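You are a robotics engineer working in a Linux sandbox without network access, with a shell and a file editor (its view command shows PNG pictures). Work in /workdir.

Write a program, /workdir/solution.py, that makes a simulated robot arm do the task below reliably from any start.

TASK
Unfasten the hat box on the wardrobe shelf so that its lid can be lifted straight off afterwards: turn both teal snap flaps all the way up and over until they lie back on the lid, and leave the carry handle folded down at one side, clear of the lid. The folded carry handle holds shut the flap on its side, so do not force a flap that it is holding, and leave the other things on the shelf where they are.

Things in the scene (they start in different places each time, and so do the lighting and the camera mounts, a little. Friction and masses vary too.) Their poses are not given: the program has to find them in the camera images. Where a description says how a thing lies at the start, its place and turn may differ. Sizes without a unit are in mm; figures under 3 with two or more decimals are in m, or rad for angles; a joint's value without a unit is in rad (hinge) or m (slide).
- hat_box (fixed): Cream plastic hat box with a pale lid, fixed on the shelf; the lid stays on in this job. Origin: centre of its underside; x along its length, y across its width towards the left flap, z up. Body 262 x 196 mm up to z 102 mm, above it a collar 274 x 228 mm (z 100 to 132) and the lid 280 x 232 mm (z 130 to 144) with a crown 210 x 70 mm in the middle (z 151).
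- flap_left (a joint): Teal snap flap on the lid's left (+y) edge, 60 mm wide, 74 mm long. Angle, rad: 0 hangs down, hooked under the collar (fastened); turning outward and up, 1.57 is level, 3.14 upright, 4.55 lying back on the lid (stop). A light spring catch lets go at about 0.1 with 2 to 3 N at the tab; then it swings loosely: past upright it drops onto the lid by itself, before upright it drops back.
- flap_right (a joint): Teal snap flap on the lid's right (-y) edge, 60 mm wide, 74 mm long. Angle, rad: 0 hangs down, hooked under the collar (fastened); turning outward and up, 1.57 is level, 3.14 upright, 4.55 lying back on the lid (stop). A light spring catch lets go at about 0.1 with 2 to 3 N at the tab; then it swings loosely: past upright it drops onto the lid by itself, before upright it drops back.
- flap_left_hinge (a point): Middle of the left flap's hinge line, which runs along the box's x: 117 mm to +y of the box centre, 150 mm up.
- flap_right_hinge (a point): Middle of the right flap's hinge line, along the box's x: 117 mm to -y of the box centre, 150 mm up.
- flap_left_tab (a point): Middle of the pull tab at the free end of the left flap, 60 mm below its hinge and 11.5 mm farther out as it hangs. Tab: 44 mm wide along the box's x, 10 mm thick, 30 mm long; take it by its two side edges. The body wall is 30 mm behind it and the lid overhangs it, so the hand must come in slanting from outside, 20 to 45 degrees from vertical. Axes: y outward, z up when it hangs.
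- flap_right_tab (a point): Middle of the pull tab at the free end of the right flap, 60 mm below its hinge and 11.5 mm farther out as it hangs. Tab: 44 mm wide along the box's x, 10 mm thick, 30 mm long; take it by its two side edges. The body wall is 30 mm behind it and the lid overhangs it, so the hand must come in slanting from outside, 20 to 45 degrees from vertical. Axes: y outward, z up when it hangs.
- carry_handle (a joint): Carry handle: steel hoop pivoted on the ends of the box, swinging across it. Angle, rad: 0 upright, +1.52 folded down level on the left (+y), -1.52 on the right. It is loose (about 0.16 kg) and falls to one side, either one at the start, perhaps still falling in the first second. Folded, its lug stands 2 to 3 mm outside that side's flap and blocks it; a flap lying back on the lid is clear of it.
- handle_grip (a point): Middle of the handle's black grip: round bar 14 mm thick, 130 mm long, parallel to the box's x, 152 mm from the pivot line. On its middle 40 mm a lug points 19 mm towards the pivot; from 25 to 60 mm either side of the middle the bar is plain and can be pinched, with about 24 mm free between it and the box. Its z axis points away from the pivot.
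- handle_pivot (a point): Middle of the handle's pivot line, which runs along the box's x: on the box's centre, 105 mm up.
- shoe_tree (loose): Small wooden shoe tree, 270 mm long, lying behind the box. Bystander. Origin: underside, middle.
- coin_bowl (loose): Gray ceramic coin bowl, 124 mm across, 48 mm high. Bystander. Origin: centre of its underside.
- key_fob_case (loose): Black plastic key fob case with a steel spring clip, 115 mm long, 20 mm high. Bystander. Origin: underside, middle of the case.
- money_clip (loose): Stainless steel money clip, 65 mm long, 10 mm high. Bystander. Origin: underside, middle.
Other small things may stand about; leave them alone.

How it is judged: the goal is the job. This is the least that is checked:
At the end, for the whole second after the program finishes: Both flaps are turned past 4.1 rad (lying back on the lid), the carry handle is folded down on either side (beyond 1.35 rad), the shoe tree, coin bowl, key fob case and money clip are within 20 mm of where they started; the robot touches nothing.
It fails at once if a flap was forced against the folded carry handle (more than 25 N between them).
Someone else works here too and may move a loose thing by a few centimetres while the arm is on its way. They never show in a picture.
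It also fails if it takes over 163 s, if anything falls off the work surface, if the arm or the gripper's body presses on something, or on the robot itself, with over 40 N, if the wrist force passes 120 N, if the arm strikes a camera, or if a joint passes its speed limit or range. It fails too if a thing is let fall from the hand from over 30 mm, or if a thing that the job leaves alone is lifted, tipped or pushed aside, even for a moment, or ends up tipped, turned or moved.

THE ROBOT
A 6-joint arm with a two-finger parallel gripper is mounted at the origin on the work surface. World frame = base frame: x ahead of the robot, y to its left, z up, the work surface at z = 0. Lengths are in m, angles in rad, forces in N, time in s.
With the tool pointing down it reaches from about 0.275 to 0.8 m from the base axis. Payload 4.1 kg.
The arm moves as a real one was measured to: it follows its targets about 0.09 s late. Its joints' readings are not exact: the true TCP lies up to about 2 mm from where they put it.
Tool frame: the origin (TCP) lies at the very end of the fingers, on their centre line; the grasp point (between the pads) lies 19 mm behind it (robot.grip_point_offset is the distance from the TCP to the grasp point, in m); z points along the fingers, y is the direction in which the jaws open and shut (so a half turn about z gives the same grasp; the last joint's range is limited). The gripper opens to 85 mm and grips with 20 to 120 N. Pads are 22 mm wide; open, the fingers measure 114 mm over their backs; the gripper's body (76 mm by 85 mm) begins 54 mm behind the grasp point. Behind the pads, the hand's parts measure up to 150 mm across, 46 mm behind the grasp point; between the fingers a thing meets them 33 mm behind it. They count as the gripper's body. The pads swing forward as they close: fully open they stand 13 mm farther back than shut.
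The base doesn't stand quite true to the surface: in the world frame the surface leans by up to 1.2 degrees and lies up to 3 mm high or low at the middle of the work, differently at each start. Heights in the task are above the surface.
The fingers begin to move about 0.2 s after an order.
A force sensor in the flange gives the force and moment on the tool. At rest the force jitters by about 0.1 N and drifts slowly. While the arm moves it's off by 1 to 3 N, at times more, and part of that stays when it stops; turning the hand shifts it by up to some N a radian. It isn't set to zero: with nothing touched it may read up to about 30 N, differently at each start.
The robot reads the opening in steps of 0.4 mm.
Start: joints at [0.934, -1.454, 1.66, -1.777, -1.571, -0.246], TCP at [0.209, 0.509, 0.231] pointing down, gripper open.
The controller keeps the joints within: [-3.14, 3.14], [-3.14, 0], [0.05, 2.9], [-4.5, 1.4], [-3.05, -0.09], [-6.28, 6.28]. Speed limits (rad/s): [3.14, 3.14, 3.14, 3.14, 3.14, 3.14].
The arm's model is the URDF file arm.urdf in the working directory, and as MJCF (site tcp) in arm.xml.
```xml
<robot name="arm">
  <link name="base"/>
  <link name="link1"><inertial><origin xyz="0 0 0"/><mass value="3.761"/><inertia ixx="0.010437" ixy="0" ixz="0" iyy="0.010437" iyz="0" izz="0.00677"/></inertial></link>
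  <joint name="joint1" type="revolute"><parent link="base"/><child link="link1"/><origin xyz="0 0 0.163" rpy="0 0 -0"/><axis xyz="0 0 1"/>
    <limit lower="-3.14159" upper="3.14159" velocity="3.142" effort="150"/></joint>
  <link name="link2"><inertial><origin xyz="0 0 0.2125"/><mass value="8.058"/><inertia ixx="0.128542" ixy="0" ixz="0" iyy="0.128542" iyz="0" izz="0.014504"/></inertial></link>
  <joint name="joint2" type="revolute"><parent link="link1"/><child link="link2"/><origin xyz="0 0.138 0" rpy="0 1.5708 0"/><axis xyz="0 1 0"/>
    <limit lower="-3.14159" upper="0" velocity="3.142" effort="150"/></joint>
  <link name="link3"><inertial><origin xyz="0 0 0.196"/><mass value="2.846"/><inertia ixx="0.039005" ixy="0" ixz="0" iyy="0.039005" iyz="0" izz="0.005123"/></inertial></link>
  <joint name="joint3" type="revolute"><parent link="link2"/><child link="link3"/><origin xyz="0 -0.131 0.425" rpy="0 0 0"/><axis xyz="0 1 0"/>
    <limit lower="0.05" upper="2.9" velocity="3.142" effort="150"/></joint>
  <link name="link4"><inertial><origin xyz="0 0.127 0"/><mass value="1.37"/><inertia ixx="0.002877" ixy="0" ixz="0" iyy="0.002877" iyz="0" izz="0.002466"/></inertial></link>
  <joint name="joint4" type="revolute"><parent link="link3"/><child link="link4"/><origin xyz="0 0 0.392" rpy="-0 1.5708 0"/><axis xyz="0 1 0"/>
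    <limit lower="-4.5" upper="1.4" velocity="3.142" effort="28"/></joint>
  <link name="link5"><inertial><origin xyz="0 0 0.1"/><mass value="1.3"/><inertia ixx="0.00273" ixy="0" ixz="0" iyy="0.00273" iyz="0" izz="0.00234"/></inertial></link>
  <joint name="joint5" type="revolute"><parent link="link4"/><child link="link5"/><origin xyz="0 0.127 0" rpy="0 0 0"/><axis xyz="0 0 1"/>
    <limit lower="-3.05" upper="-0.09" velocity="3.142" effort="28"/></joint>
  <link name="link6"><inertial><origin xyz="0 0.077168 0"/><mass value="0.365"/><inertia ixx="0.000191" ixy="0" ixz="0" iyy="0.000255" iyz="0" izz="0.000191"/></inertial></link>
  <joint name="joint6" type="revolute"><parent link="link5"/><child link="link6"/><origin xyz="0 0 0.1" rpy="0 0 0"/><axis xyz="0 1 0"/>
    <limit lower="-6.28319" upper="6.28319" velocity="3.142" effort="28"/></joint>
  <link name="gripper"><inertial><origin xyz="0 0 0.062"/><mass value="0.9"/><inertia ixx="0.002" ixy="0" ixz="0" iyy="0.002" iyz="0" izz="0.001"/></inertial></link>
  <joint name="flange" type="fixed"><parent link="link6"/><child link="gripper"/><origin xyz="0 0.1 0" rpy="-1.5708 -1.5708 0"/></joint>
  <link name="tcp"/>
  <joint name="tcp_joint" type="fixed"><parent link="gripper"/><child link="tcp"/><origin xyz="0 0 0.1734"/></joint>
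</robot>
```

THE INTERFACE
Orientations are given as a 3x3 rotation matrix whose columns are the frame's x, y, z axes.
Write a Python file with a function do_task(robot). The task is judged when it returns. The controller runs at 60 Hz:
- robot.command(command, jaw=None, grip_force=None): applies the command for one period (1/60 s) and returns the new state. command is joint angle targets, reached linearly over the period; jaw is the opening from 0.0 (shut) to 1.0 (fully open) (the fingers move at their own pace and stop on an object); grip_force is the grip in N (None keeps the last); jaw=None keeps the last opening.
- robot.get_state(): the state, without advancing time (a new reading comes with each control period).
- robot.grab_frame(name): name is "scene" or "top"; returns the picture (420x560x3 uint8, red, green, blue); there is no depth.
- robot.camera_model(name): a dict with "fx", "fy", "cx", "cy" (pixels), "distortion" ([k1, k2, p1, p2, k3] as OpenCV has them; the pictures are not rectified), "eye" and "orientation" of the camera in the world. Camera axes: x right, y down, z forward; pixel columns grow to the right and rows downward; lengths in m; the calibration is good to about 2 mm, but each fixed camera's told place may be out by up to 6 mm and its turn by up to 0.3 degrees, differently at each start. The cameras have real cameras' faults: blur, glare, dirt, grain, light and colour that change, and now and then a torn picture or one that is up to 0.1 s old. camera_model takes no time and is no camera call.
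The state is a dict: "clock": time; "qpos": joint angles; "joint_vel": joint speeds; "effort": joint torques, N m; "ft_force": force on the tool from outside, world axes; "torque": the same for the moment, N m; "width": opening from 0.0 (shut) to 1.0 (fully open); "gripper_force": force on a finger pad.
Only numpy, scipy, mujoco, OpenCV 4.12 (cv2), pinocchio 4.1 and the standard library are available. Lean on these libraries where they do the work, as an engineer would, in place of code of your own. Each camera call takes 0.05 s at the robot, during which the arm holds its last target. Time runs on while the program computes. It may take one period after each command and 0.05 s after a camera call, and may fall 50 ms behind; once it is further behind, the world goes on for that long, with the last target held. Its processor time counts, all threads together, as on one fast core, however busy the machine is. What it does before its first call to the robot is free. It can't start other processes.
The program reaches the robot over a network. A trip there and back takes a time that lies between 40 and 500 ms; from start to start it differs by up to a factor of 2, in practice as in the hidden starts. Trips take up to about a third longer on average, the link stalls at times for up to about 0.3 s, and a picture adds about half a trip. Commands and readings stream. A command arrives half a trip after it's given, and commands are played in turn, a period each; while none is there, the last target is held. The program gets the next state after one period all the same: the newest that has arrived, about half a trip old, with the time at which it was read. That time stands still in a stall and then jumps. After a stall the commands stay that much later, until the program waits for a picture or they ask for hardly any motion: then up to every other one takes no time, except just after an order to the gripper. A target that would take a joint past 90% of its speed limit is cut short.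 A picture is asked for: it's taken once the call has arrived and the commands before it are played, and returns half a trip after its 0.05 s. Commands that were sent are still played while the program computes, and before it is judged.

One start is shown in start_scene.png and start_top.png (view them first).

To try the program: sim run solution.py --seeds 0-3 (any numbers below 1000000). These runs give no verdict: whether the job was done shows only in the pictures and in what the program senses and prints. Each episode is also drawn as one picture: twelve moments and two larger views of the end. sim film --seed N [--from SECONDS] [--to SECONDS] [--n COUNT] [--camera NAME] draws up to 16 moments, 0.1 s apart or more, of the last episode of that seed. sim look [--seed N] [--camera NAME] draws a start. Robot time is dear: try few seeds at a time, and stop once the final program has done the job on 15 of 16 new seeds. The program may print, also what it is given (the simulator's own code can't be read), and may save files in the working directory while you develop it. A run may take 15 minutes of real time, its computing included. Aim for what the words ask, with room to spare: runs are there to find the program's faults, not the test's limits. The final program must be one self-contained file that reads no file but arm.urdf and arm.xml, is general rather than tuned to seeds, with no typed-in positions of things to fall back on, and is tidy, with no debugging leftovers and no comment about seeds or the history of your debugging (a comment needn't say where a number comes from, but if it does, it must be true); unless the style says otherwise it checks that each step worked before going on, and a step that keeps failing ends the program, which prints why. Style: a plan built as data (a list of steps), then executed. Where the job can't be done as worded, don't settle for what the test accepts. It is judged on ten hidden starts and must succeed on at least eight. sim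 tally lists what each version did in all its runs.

View /workdir/start_scene.png

View /workdir/start_top.png

```bash
cd /workdir; ls -la; cat arm.xml; sim --help; nproc
```

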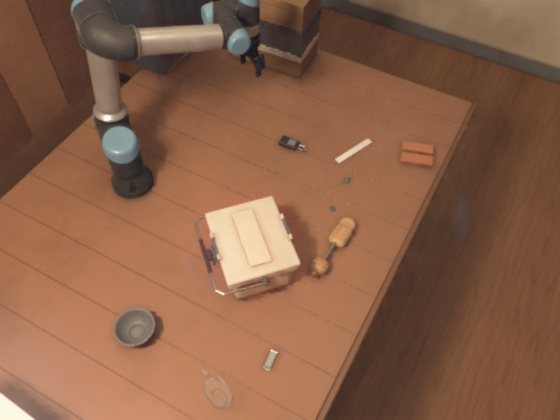

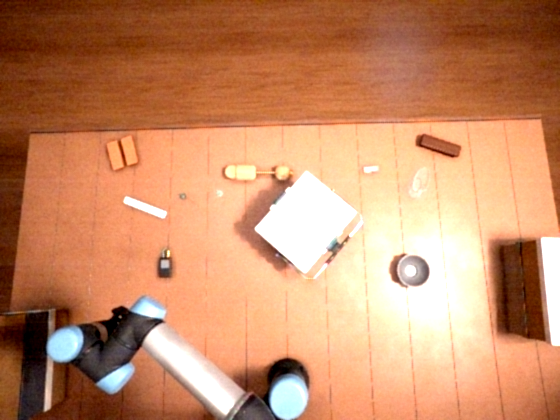

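```text
total 580
drwxr-xr-x  3 agent agent   4096 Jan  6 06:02 .
drwxr-xr-x 23 root  root    4096 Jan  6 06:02 ..
-rw-r--r--  1 agent agent   2853 Jan  1  1970 arm.urdf
-rw-r--r--  1 agent agent   1908 Jan  1  1970 arm.xml
drwxr-xr-x  2 agent agent   4096 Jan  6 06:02 pics
-rw-r--r--  1 agent agent 280248 Jan  1  1970 start_scene.png
-rw-r--r--  1 agent agent 290563 Jan  1  1970 start_top.png
<mujoco model="arm">
  <compiler angle="radian" eulerseq="XYZ"/>
  <worldbody>
    <body name="link1" pos="0 0 0.163" euler="0 0 -0">
      <joint name="joint1" axis="0 0 1" range="-3.14159 3.14159" armature="2.92"/>
      <inertial pos="0 0 0" mass="3.761" fullinertia="0.010437 0.010437 0.00677 0 0 0"/>
      <body name="link2" pos="0 0.138 0" euler="0 1.5708 0">
        <joint name="joint2" axis="0 1 0" range="-3.14159 0" armature="2.92"/>
        <inertial pos="0 0 0.2125" mass="8.058" fullinertia="0.128542 0.128542 0.014504 0 0 0"/>
        <body name="link3" pos="0 -0.131 0.425" euler="0 0 0">
          <joint name="joint3" axis="0 1 0" range="0.05 2.9" armature="2.59"/>
          <inertial pos="0 0 0.196" mass="2.846" fullinertia="0.039005 0.039005 0.005123 0 0 0"/>
          <body name="link4" pos="0 0 0.392" euler="-0 1.5708 0">
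            <joint name="joint4" axis="0 1 0" range="-4.5 1.4" armature="0.302"/>
            <inertial pos="0 0.127 0" mass="1.37" fullinertia="0.002877 0.002877 0.002466 0 0 0"/>
            <body name="link5" pos="0 0.127 0" euler="0 0 0">
              <joint name="joint5" axis="0 0 1" range="-3.05 -0.09" armature="0.297"/>
              <inertial pos="0 0 0.1" mass="1.3" fullinertia="0.00273 0.00273 0.00234 0 0 0"/>
              <body name="link6" pos="0 0 0.1" euler="0 0 0">
                <joint name="joint6" axis="0 1 0" range="-6.28319 6.28319" armature="0.292"/>
                <inertial pos="0 0.077168 0" mass="0.365" fullinertia="0.000191 0.000255 0.000191 0 0 0"/>
                <body name="gripper" pos="0 0.1 0" euler="-1.5708 -1.5708 0">
                  <inertial pos="0 0 0.062" mass="0.9" diaginertia="0.002 0.002 0.001"/>
                  <site name="tcp" pos="0 0 0.1734"/>
                </body>
              </body>
            </body>
          </body>
        </body>
      </body>
    </body>
  </worldbody>
</mujoco>usage: sim [-h] {run,look,film,tally} ...

positional arguments:
  {run,look,film,tally}

options:
  -h, --help            show this help message and exit
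4
```

```bash
cd /workdir; sim run --help; sim look --help; sim film --help; for s in 0 1 2; do sim look --seed $s; done; ls pics
```

```text
usage: sim run [-h] [--seeds SEEDS] [--film] program

positional arguments:
  program

options:
  -h, --help     show this help message and exit
  --seeds SEEDS
  --film
usage: sim look [-h] [--seed SEED] [--camera CAMERA]

options:
  -h, --help       show this help message and exit
  --seed SEED
  --camera CAMERA
usage: sim film [-h] [--seed SEED] [--from START] [--to STOP] [--n N]
                [--camera CAMERA]

options:
  -h, --help       show this help message and exit
  --seed SEED
  --from START
  --to STOP
  --n N
  --camera CAMERA
picture: /workdir/pics/look_1.png
picture: /workdir/pics/look_2.png
picture: /workdir/pics/look_3.png
look_1.png
look_2.png
look_3.png
```

View /workdir/pics/look_1.png

View /workdir/pics/look_2.png

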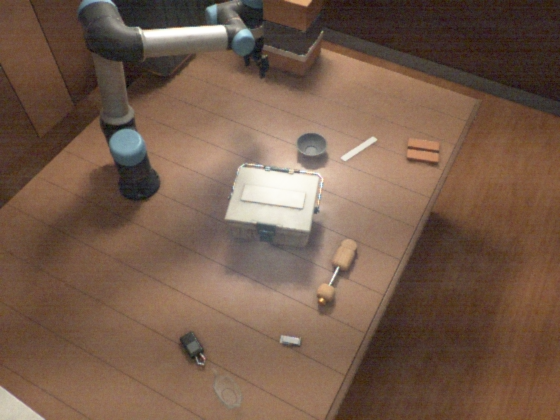

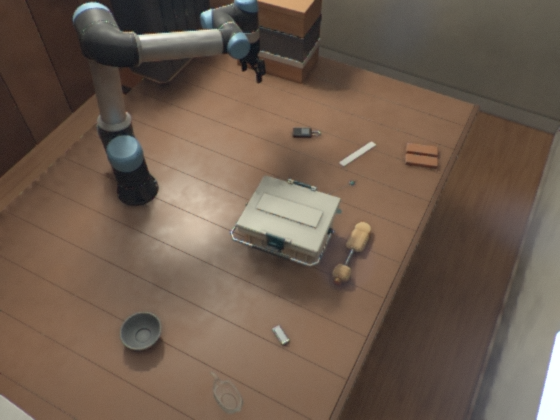

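```bash
cd /workdir; mkdir -p data; cat > grab.py <<'E'
import numpy as np, pickle, time, os
def do_task(robot):
    s=robot.get_state(); print(s); q=np.array(s['qpos'])
    print([a for a in dir(robot) if not a.startswith('_')], robot.grip_point_offset)
    for i in range(60): s=robot.command(q)
    d={}
    for n in ('scene','top'):
        d[n]=dict(model=robot.camera_model(n),imgs=[])
        for i in range(3):
            d[n]['imgs'].append(robot.grab_frame(n))
    print(robot.get_state()['clock'])
    k=len(os.listdir('data'))
    print(k,d['scene']['model'],d['top']['model'])
    pickle.dump(d,open('data/g%d_%d.pkl'%(k,int(abs(d['top']['model']['eye'][0])*1e6)),'wb'))
E
time sim run grab.py --seeds 0-7; ls data pics
```

```text
seed 0: ran (7.53 s)
  peaks (forces smoothed over 0.04 s; joint_speed as a share of its limit): {'wrist_N': 0.02, 'joint_speed': 0.0}
  printed:
    {'clock': 0.0, 'qpos': array([ 0.933888, -1.4535  ,  1.660008, -1.777296, -1.5708  , -0.24612 ]), 'joint_vel': array([ 0.00135858, -0.00048796, -0.00260846, -0.00051118, -0.00135001,
           -0.00035371]), 'effort': array([-5.41997946e-02, -2.82528672e+01, -2.26206384e+01, -2.51218403e+00,
           -9.57908007e-03,  4.49815188e-03]), 'ft_force': array([ 2.94753647,  4.93129071, -8.21309726]), 'torque': array([ 0.11837409, -0.16365146, -0.05512612]), 'gripper_force': 0.0, 'width': 0.9981030444964871}
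    ['Unreachable', 'camera_model', 'command', 'get_state', 'grab_frame', 'grip_point_offset'] 0.0187
    5.95
    2 {'fx': 532.4666666666667, 'fy': 532.4666666666667, 'cx': 284.98333333333335, 'cy': 223.5, 'distortion': array([-0.0007,  0.    ,  0.    ,  0.    ,  0.    ]), 'eye': array([ 1.06659245, -0.87748247,  1.53232926]), 'orientation': array([[ 0.88361821,  0.38115566, -0.27191767],
           [ 0.46818727, -0.71381508,  0.52083464],
           [ 0.00442014, -0.58752736, -0.80919223]])} {'fx': 373.12333333333333, 'fy': 373.12333333333333, 'cx': 279.5, 'cy': 209.5, 'distortion': array([-0.05,  0.06,  0.  ,  0.  ,  0.  ]), 'eye': array([ 0.36326288, -0.02323657,  1.40518043]), 'orientation': array([[-0.02410023, -0.97881372,  0.2033295 ],
           [-0.99962133,  0.02629633,  0.00810559],
           [-0.01328068, -0.20305716, -0.97907682]])}
seed 1: ran (6.56 s)
  peaks (forces smoothed over 0.04 s; joint_speed as a share of its limit): {'wrist_N': 0.02, 'joint_speed': 0.0}
  printed:
    {'clock': 0.0, 'qpos': array([ 0.9339  , -1.4535  ,  1.659996, -1.777308, -1.5708  , -0.246096]), 'joint_vel': array([-0.00024194,  0.00068273, -0.00147147, -0.00085497,  0.00287804,
            0.0017823 ]), 'effort': array([-5.30571283e-01, -2.75067933e+01, -2.27278219e+01, -2.54217699e+00,
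           -6.86483347e-03,  1.03213472e-02]), 'ft_force': array([ 0.53159971, -5.22438574, -2.1319758 ]), 'torque': array([-0.04821861,  0.02387189, -0.05972919]), 'gripper_force': 0.0, 'width': 0.9981030444964871}
    ['Unreachable', 'camera_model', 'command', 'get_state', 'grab_frame', 'grip_point_offset'] 0.0187
    5.05
    0 {'fx': 532.4666666666667, 'fy': 532.4666666666667, 'cx': 284.98333333333335, 'cy': 223.5, 'distortion': array([-0.0007,  0.    ,  0.    ,  0.    ,  0.    ]), 'eye': array([ 1.09364342, -0.88014409,  1.49419158]), 'orientation': array([[ 0.88596872,  0.36433594, -0.28691244],
           [ 0.46365061, -0.70839169,  0.53217415],
           [-0.00935622, -0.60451678, -0.79653746]])} {'fx': 373.12333333333333, 'fy': 373.12333333333333, 'cx': 279.5, 'cy': 209.5, 'distortion': array([-0.05,  0.06,  0.  ,  0.  ,  0.  ]), 'eye': array([0.36889138, 0.00454187, 1.42776326]), 'orientation': array([[-3.87080604e-02, -9.80145637e-01,  1.94463922e-01],
           [-9.99220914e-01,  3.94659854e-02,  2.31914281e-05],
           [-7.69744128e-03, -1.94311520e-01, -9.80909671e-01]])}
seed 2: ran (7.61 s)
  peaks (forces smoothed over 0.04 s; joint_speed as a share of its limit): {'wrist_N': 0.03, 'joint_speed': 0.0}
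  printed:
    {'clock': 0.0, 'qpos': array([ 0.933912, -1.4535  ,  1.660008, -1.777296, -1.570812, -0.246084]), 'joint_vel': array([-0.00070012, -0.00157352,  0.00145096,  0.00104673,  0.00112158,
           -0.00134028]), 'effort': array([ 5.81195152e-02, -2.84526231e+01, -2.25934909e+01, -2.50520911e+00,
           -6.35051152e-03, -8.01375458e-03]), 'ft_force': array([-0.22694078, -1.56061786, -7.18750692]), 'torque': array([ 0.06490157,  0.09605856, -0.02204466]), 'gripper_force': 0.0, 'width': 0.9981030444964871}
    ['Unreachable', 'camera_model', 'command', 'get_state', 'grab_frame', 'grip_point_offset'] 0.0187
    6.0167
    1 {'fx': 532.4666666666667, 'fy': 532.4666666666667, 'cx': 284.98333333333335, 'cy': 223.5, 'distortion': array([-0.0007,  0.    ,  0.    ,  0.    ,  0.    ]), 'eye': array([ 1.08000312, -0.87530533,  1.51429896]), 'orientation': array([[ 0.88720161,  0.37168432, -0.27335705],
           [ 0.46135702, -0.72084082,  0.51724096],
           [-0.00479656, -0.5850122 , -0.8110103 ]])} {'fx': 373.12333333333333, 'fy': 373.12333333333333, 'cx': 279.5, 'cy': 209.5, 'distortion': array([-0.05,  0.06,  0.  ,  0.  ,  0.  ]), 'eye': array([3.51674168e-01, 1.14774016e-04, 1.42758780e+00]), 'orientation': array([[-0.09552835, -0.97291717,  0.21049114],
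           [-0.99535769,  0.09585178, -0.00868935],
           [-0.01172193, -0.21034406, -0.97755715]])}
seed 3: ran (6.01 s)
  peaks (forces smoothed over 0.04 s; joint_speed as a share of its limit): {'wrist_N': 0.03, 'joint_speed': 0.0}
  printed:
    {'clock': 0.0, 'qpos': array([ 0.9339  , -1.4535  ,  1.659996, -1.777296, -1.570788, -0.246096]), 'joint_vel': array([-0.00099472,  0.00108007,  0.00017203,  0.00131763, -0.00037535,
           -0.00123361]), 'effort': array([ 6.05246824e-01, -2.85913902e+01, -2.25741628e+01, -2.48682143e+00,
            2.80033382e-02, -1.59097714e-03]), 'ft_force': array([2.48667758, 0.34078444, 0.91738145]), 'torque': array([ 0.0057632 , -0.03534263, -0.01161148]), 'gripper_force': 0.0, 'width': 0.9981030444964871}
    ['Unreachable', 'camera_model', 'command', 'get_state', 'grab_frame', 'grip_point_offset'] 0.0187
    4.4917
    3 {'fx': 532.4666666666667, 'fy': 532.4666666666667, 'cx': 284.98333333333335, 'cy': 223.5, 'distortion': array([-0.0007,  0.    ,  0.    ,  0.    ,  0.    ]), 'eye': array([ 1.05425222, -0.87845024,  1.5282004 ]), 'orientation': array([[ 0.88133102,  0.39504267, -0.25922371],
           [ 0.47219522, -0.71669916,  0.51319975],
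           [ 0.01695038, -0.57470306, -0.81818646]])} {'fx': 373.12333333333333, 'fy': 373.12333333333333, 'cx': 279.5, 'cy': 209.5, 'distortion': array([-0.05,  0.06,  0.  ,  0.  ,  0.  ]), 'eye': array([ 0.34141656, -0.00507585,  1.42238916]), 'orientation': array([[ 0.02319865, -0.97966771,  0.19928123],
           [-0.99968031, -0.02072719,  0.01447942],
           [-0.01005448, -0.19955342, -0.97983536]])}
seed 4: ran (7.76 s)
  peaks (forces smoothed over 0.04 s; joint_speed as a share of its limit): {'wrist_N': 0.02, 'joint_speed': 0.0}
  printed:
    {'clock': 0.0, 'qpos': array([ 0.9339  , -1.4535  ,  1.660008, -1.777296, -1.5708  , -0.246096]), 'joint_vel': array([-0.00064099,  0.0003809 , -0.00091486, -0.00077876, -0.00142551,
            0.00026389]), 'effort': array([-3.70033139e-01, -2.75632683e+01, -2.27324790e+01, -2.53841581e+00,
           -1.94050957e-02, -6.09517785e-03]), 'ft_force': array([-6.58659518, -0.86999117, -1.80892426]), 'torque': array([-0.00532086,  0.20348327, -0.06865352]), 'gripper_force': 0.0, 'width': 0.9981030444964871}
    ['Unreachable', 'camera_model', 'command', 'get_state', 'grab_frame', 'grip_point_offset'] 0.0187
    6.175
    5 {'fx': 532.4666666666667, 'fy': 532.4666666666667, 'cx': 284.98333333333335, 'cy': 223.5, 'distortion': array([-0.0007,  0.    ,  0.    ,  0.    ,  0.    ]), 'eye': array([ 1.10008952, -0.83918576,  1.5265082 ]), 'orientation': array([[ 0.87608937,  0.37762411, -0.299779  ],
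           [ 0.48171294, -0.71197214,  0.51092886],
           [-0.02049524, -0.59202677, -0.80565765]])} {'fx': 373.12333333333333, 'fy': 373.12333333333333, 'cx': 279.5, 'cy': 209.5, 'distortion': array([-0.05,  0.06,  0.  ,  0.  ,  0.  ]), 'eye': array([ 0.3631359 , -0.00507778,  1.43309406]), 'orientation': array([[ 0.08187833, -0.97638918,  0.19990023],
           [-0.9966225 , -0.08147804,  0.01024266],
           [ 0.00628666, -0.20006372, -0.97976272]])}
seed 5: ran (6.07 s)
  peaks (forces smoothed over 0.04 s; joint_speed as a share of its limit): {'wrist_N': 0.02, 'joint_speed': 0.0}
  printed:
    {'clock': 0.0, 'qpos': array([ 0.9339  , -1.4535  ,  1.660008, -1.777308, -1.570788, -0.246108]), 'joint_vel': array([ 0.00086426,  0.00272239, -0.00072253, -0.00243611,  0.00144235,
           -0.00061216]), 'effort': array([-8.00821963e-02, -2.84913537e+01, -2.26050229e+01, -2.49488272e+00,
           -2.77531146e-02,  5.19293127e-03]), 'ft_force': array([ 0.82315563, -5.68910606, -1.22277952]), 'torque': array([-0.34546363, -0.10177457,  0.23339792]), 'gripper_force': 0.0, 'width': 0.9981030444964871}
    ['Unreachable', 'camera_model', 'command', 'get_state', 'grab_frame', 'grip_point_offset'] 0.0187
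    4.575
    4 {'fx': 532.4666666666667, 'fy': 532.4666666666667, 'cx': 284.98333333333335, 'cy': 223.5, 'distortion': array([-0.0007,  0.    ,  0.    ,  0.    ,  0.    ]), 'eye': array([ 1.07294138, -0.89865328,  1.50908759]), 'orientation': array([[ 0.88207006,  0.38753626, -0.26789561],
           [ 0.47076444, -0.70300147,  0.53307577],
           [ 0.01825518, -0.59632591, -0.80253484]])} {'fx': 373.12333333333333, 'fy': 373.12333333333333, 'cx': 279.5, 'cy': 209.5, 'distortion': array([-0.05,  0.06,  0.  ,  0.  ,  0.  ]), 'eye': array([ 0.35574732, -0.00948534,  1.41398038]), 'orientation': array([[-1.00171539e-01, -9.74698122e-01,  1.99823007e-01],
           [-9.94772191e-01,  1.02117394e-01, -5.71654609e-04],
           [-1.98482140e-02, -1.98835634e-01, -9.79831842e-01]])}
seed 6: ran (7.41 s)
  peaks (forces smoothed over 0.04 s; joint_speed as a share of its limit): {'wrist_N': 0.02, 'joint_speed': 0.0}
  printed:
    {'clock': 0.0, 'qpos': array([ 0.933888, -1.4535  ,  1.659996, -1.777308, -1.570812, -0.246096]), 'joint_vel': array([-0.00069464,  0.00204928,  0.00068069, -0.0020149 , -0.00016714,
            0.00073076]), 'effort': array([-4.78476496e-01, -2.77232162e+01, -2.27061731e+01, -2.52122149e+00,
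           -8.70429177e-03,  4.90528605e-03]), 'ft_force': array([-2.27110717,  6.79523175,  0.69575969]), 'torque': array([0.18004767, 0.05027963, 0.04995276]), 'gripper_force': 0.0, 'width': 0.9981030444964871}
    ['Unreachable', 'camera_model', 'command', 'get_state', 'grab_frame', 'grip_point_offset'] 0.0187
    5.85
    7 {'fx': 532.4666666666667, 'fy': 532.4666666666667, 'cx': 284.98333333333335, 'cy': 223.5, 'distortion': array([-0.0007,  0.    ,  0.    ,  0.    ,  0.    ]), 'eye': array([ 1.08949973, -0.87148618,  1.52478477]), 'orientation': array([[ 0.88465396,  0.37101652, -0.28237228],
           [ 0.46618316, -0.71397798,  0.52240665],
           [-0.00778609, -0.59378632, -0.8045851 ]])} {'fx': 373.12333333333333, 'fy': 373.12333333333333, 'cx': 279.5, 'cy': 209.5, 'distortion': array([-0.05,  0.06,  0.  ,  0.  ,  0.  ]), 'eye': array([ 0.40262991, -0.01611565,  1.42261452]), 'orientation': array([[ 1.26050373e-02, -9.84384667e-01,  1.75578871e-01],
           [-9.99920503e-01, -1.24649519e-02,  1.90072838e-03],
           [ 3.17534316e-04, -1.75588872e-01, -9.84463533e-01]])}
seed 7: ran (7.73 s)
  peaks (forces smoothed over 0.04 s; joint_speed as a share of its limit): {'wrist_N': 0.02, 'joint_speed': 0.0}
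  printed:
    {'clock': 0.0, 'qpos': array([ 0.9339  , -1.4535  ,  1.659996, -1.77732 , -1.5708  , -0.246108]), 'joint_vel': array([-8.29016513e-04,  8.55388620e-05, -2.15327481e-04,  3.79137434e-04,
            1.02270273e-03, -1.23580472e-03]), 'effort': array([ 2.36472745e-01, -2.86563961e+01, -2.25697634e+01, -2.47054420e+00,
           -9.52677649e-03, -1.54312631e-02]), 'ft_force': array([ 1.47404507, -4.72872643,  0.43632652]), 'torque': array([-0.0972566 , -0.03398242, -0.00429464]), 'gripper_force': 0.0, 'width': 0.9981030444964871}
    ['Unreachable', 'camera_model', 'command', 'get_state', 'grab_frame', 'grip_point_offset'] 0.0187
    6.175
    6 {'fx': 532.4666666666667, 'fy': 532.4666666666667, 'cx': 284.98333333333335, 'cy': 223.5, 'distortion': array([-0.0007,  0.    ,  0.    ,  0.    ,  0.    ]), 'eye': array([ 1.04627499, -0.90184991,  1.49153408]), 'orientation': array([[ 0.90200749,  0.34488534, -0.25968557],
           [ 0.43170519, -0.72560156,  0.53584793],
           [-0.00362216, -0.59544645, -0.80338683]])} {'fx': 373.12333333333333, 'fy': 373.12333333333333, 'cx': 279.5, 'cy': 209.5, 'distortion': array([-0.05,  0.06,  0.  ,  0.  ,  0.  ]), 'eye': array([ 0.32888542, -0.02929794,  1.40618698]), 'orientation': array([[ 0.10232329, -0.96911823,  0.22436533],
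           [-0.99471721, -0.09781883,  0.03113106],
           [-0.00822252, -0.22636549, -0.97400773]])}
seed 0 drawn, picture: /workdir/pics/film_8_0.png
seed 1 drawn, picture: /workdir/pics/film_8_1.png
seed 2 drawn, picture: /workdir/pics/film_8_2.png
seed 3 drawn, picture: /workdir/pics/film_8_3.png
seed 4 drawn, picture: /workdir/pics/film_8_4.png
seed 5 drawn, picture: /workdir/pics/film_8_5.png
seed 6 drawn, picture: /workdir/pics/film_8_6.png
seed 7 drawn, picture: /workdir/pics/film_8_7.png
8 run
data:
g0_368891.pkl
g1_351674.pkl
g2_363262.pkl
g3_341416.pkl
g4_355747.pkl
g5_363135.pkl
g6_328885.pkl
g7_402629.pkl

pics:
film_8_0.png
film_8_1.png
film_8_2.png
film_8_3.png
film_8_4.png
film_8_5.png
film_8_6.png
film_8_7.png
look_1.png
look_2.png
look_3.png

real	0m40.455s
user	0m0.038s
sys	0m0.008s
```

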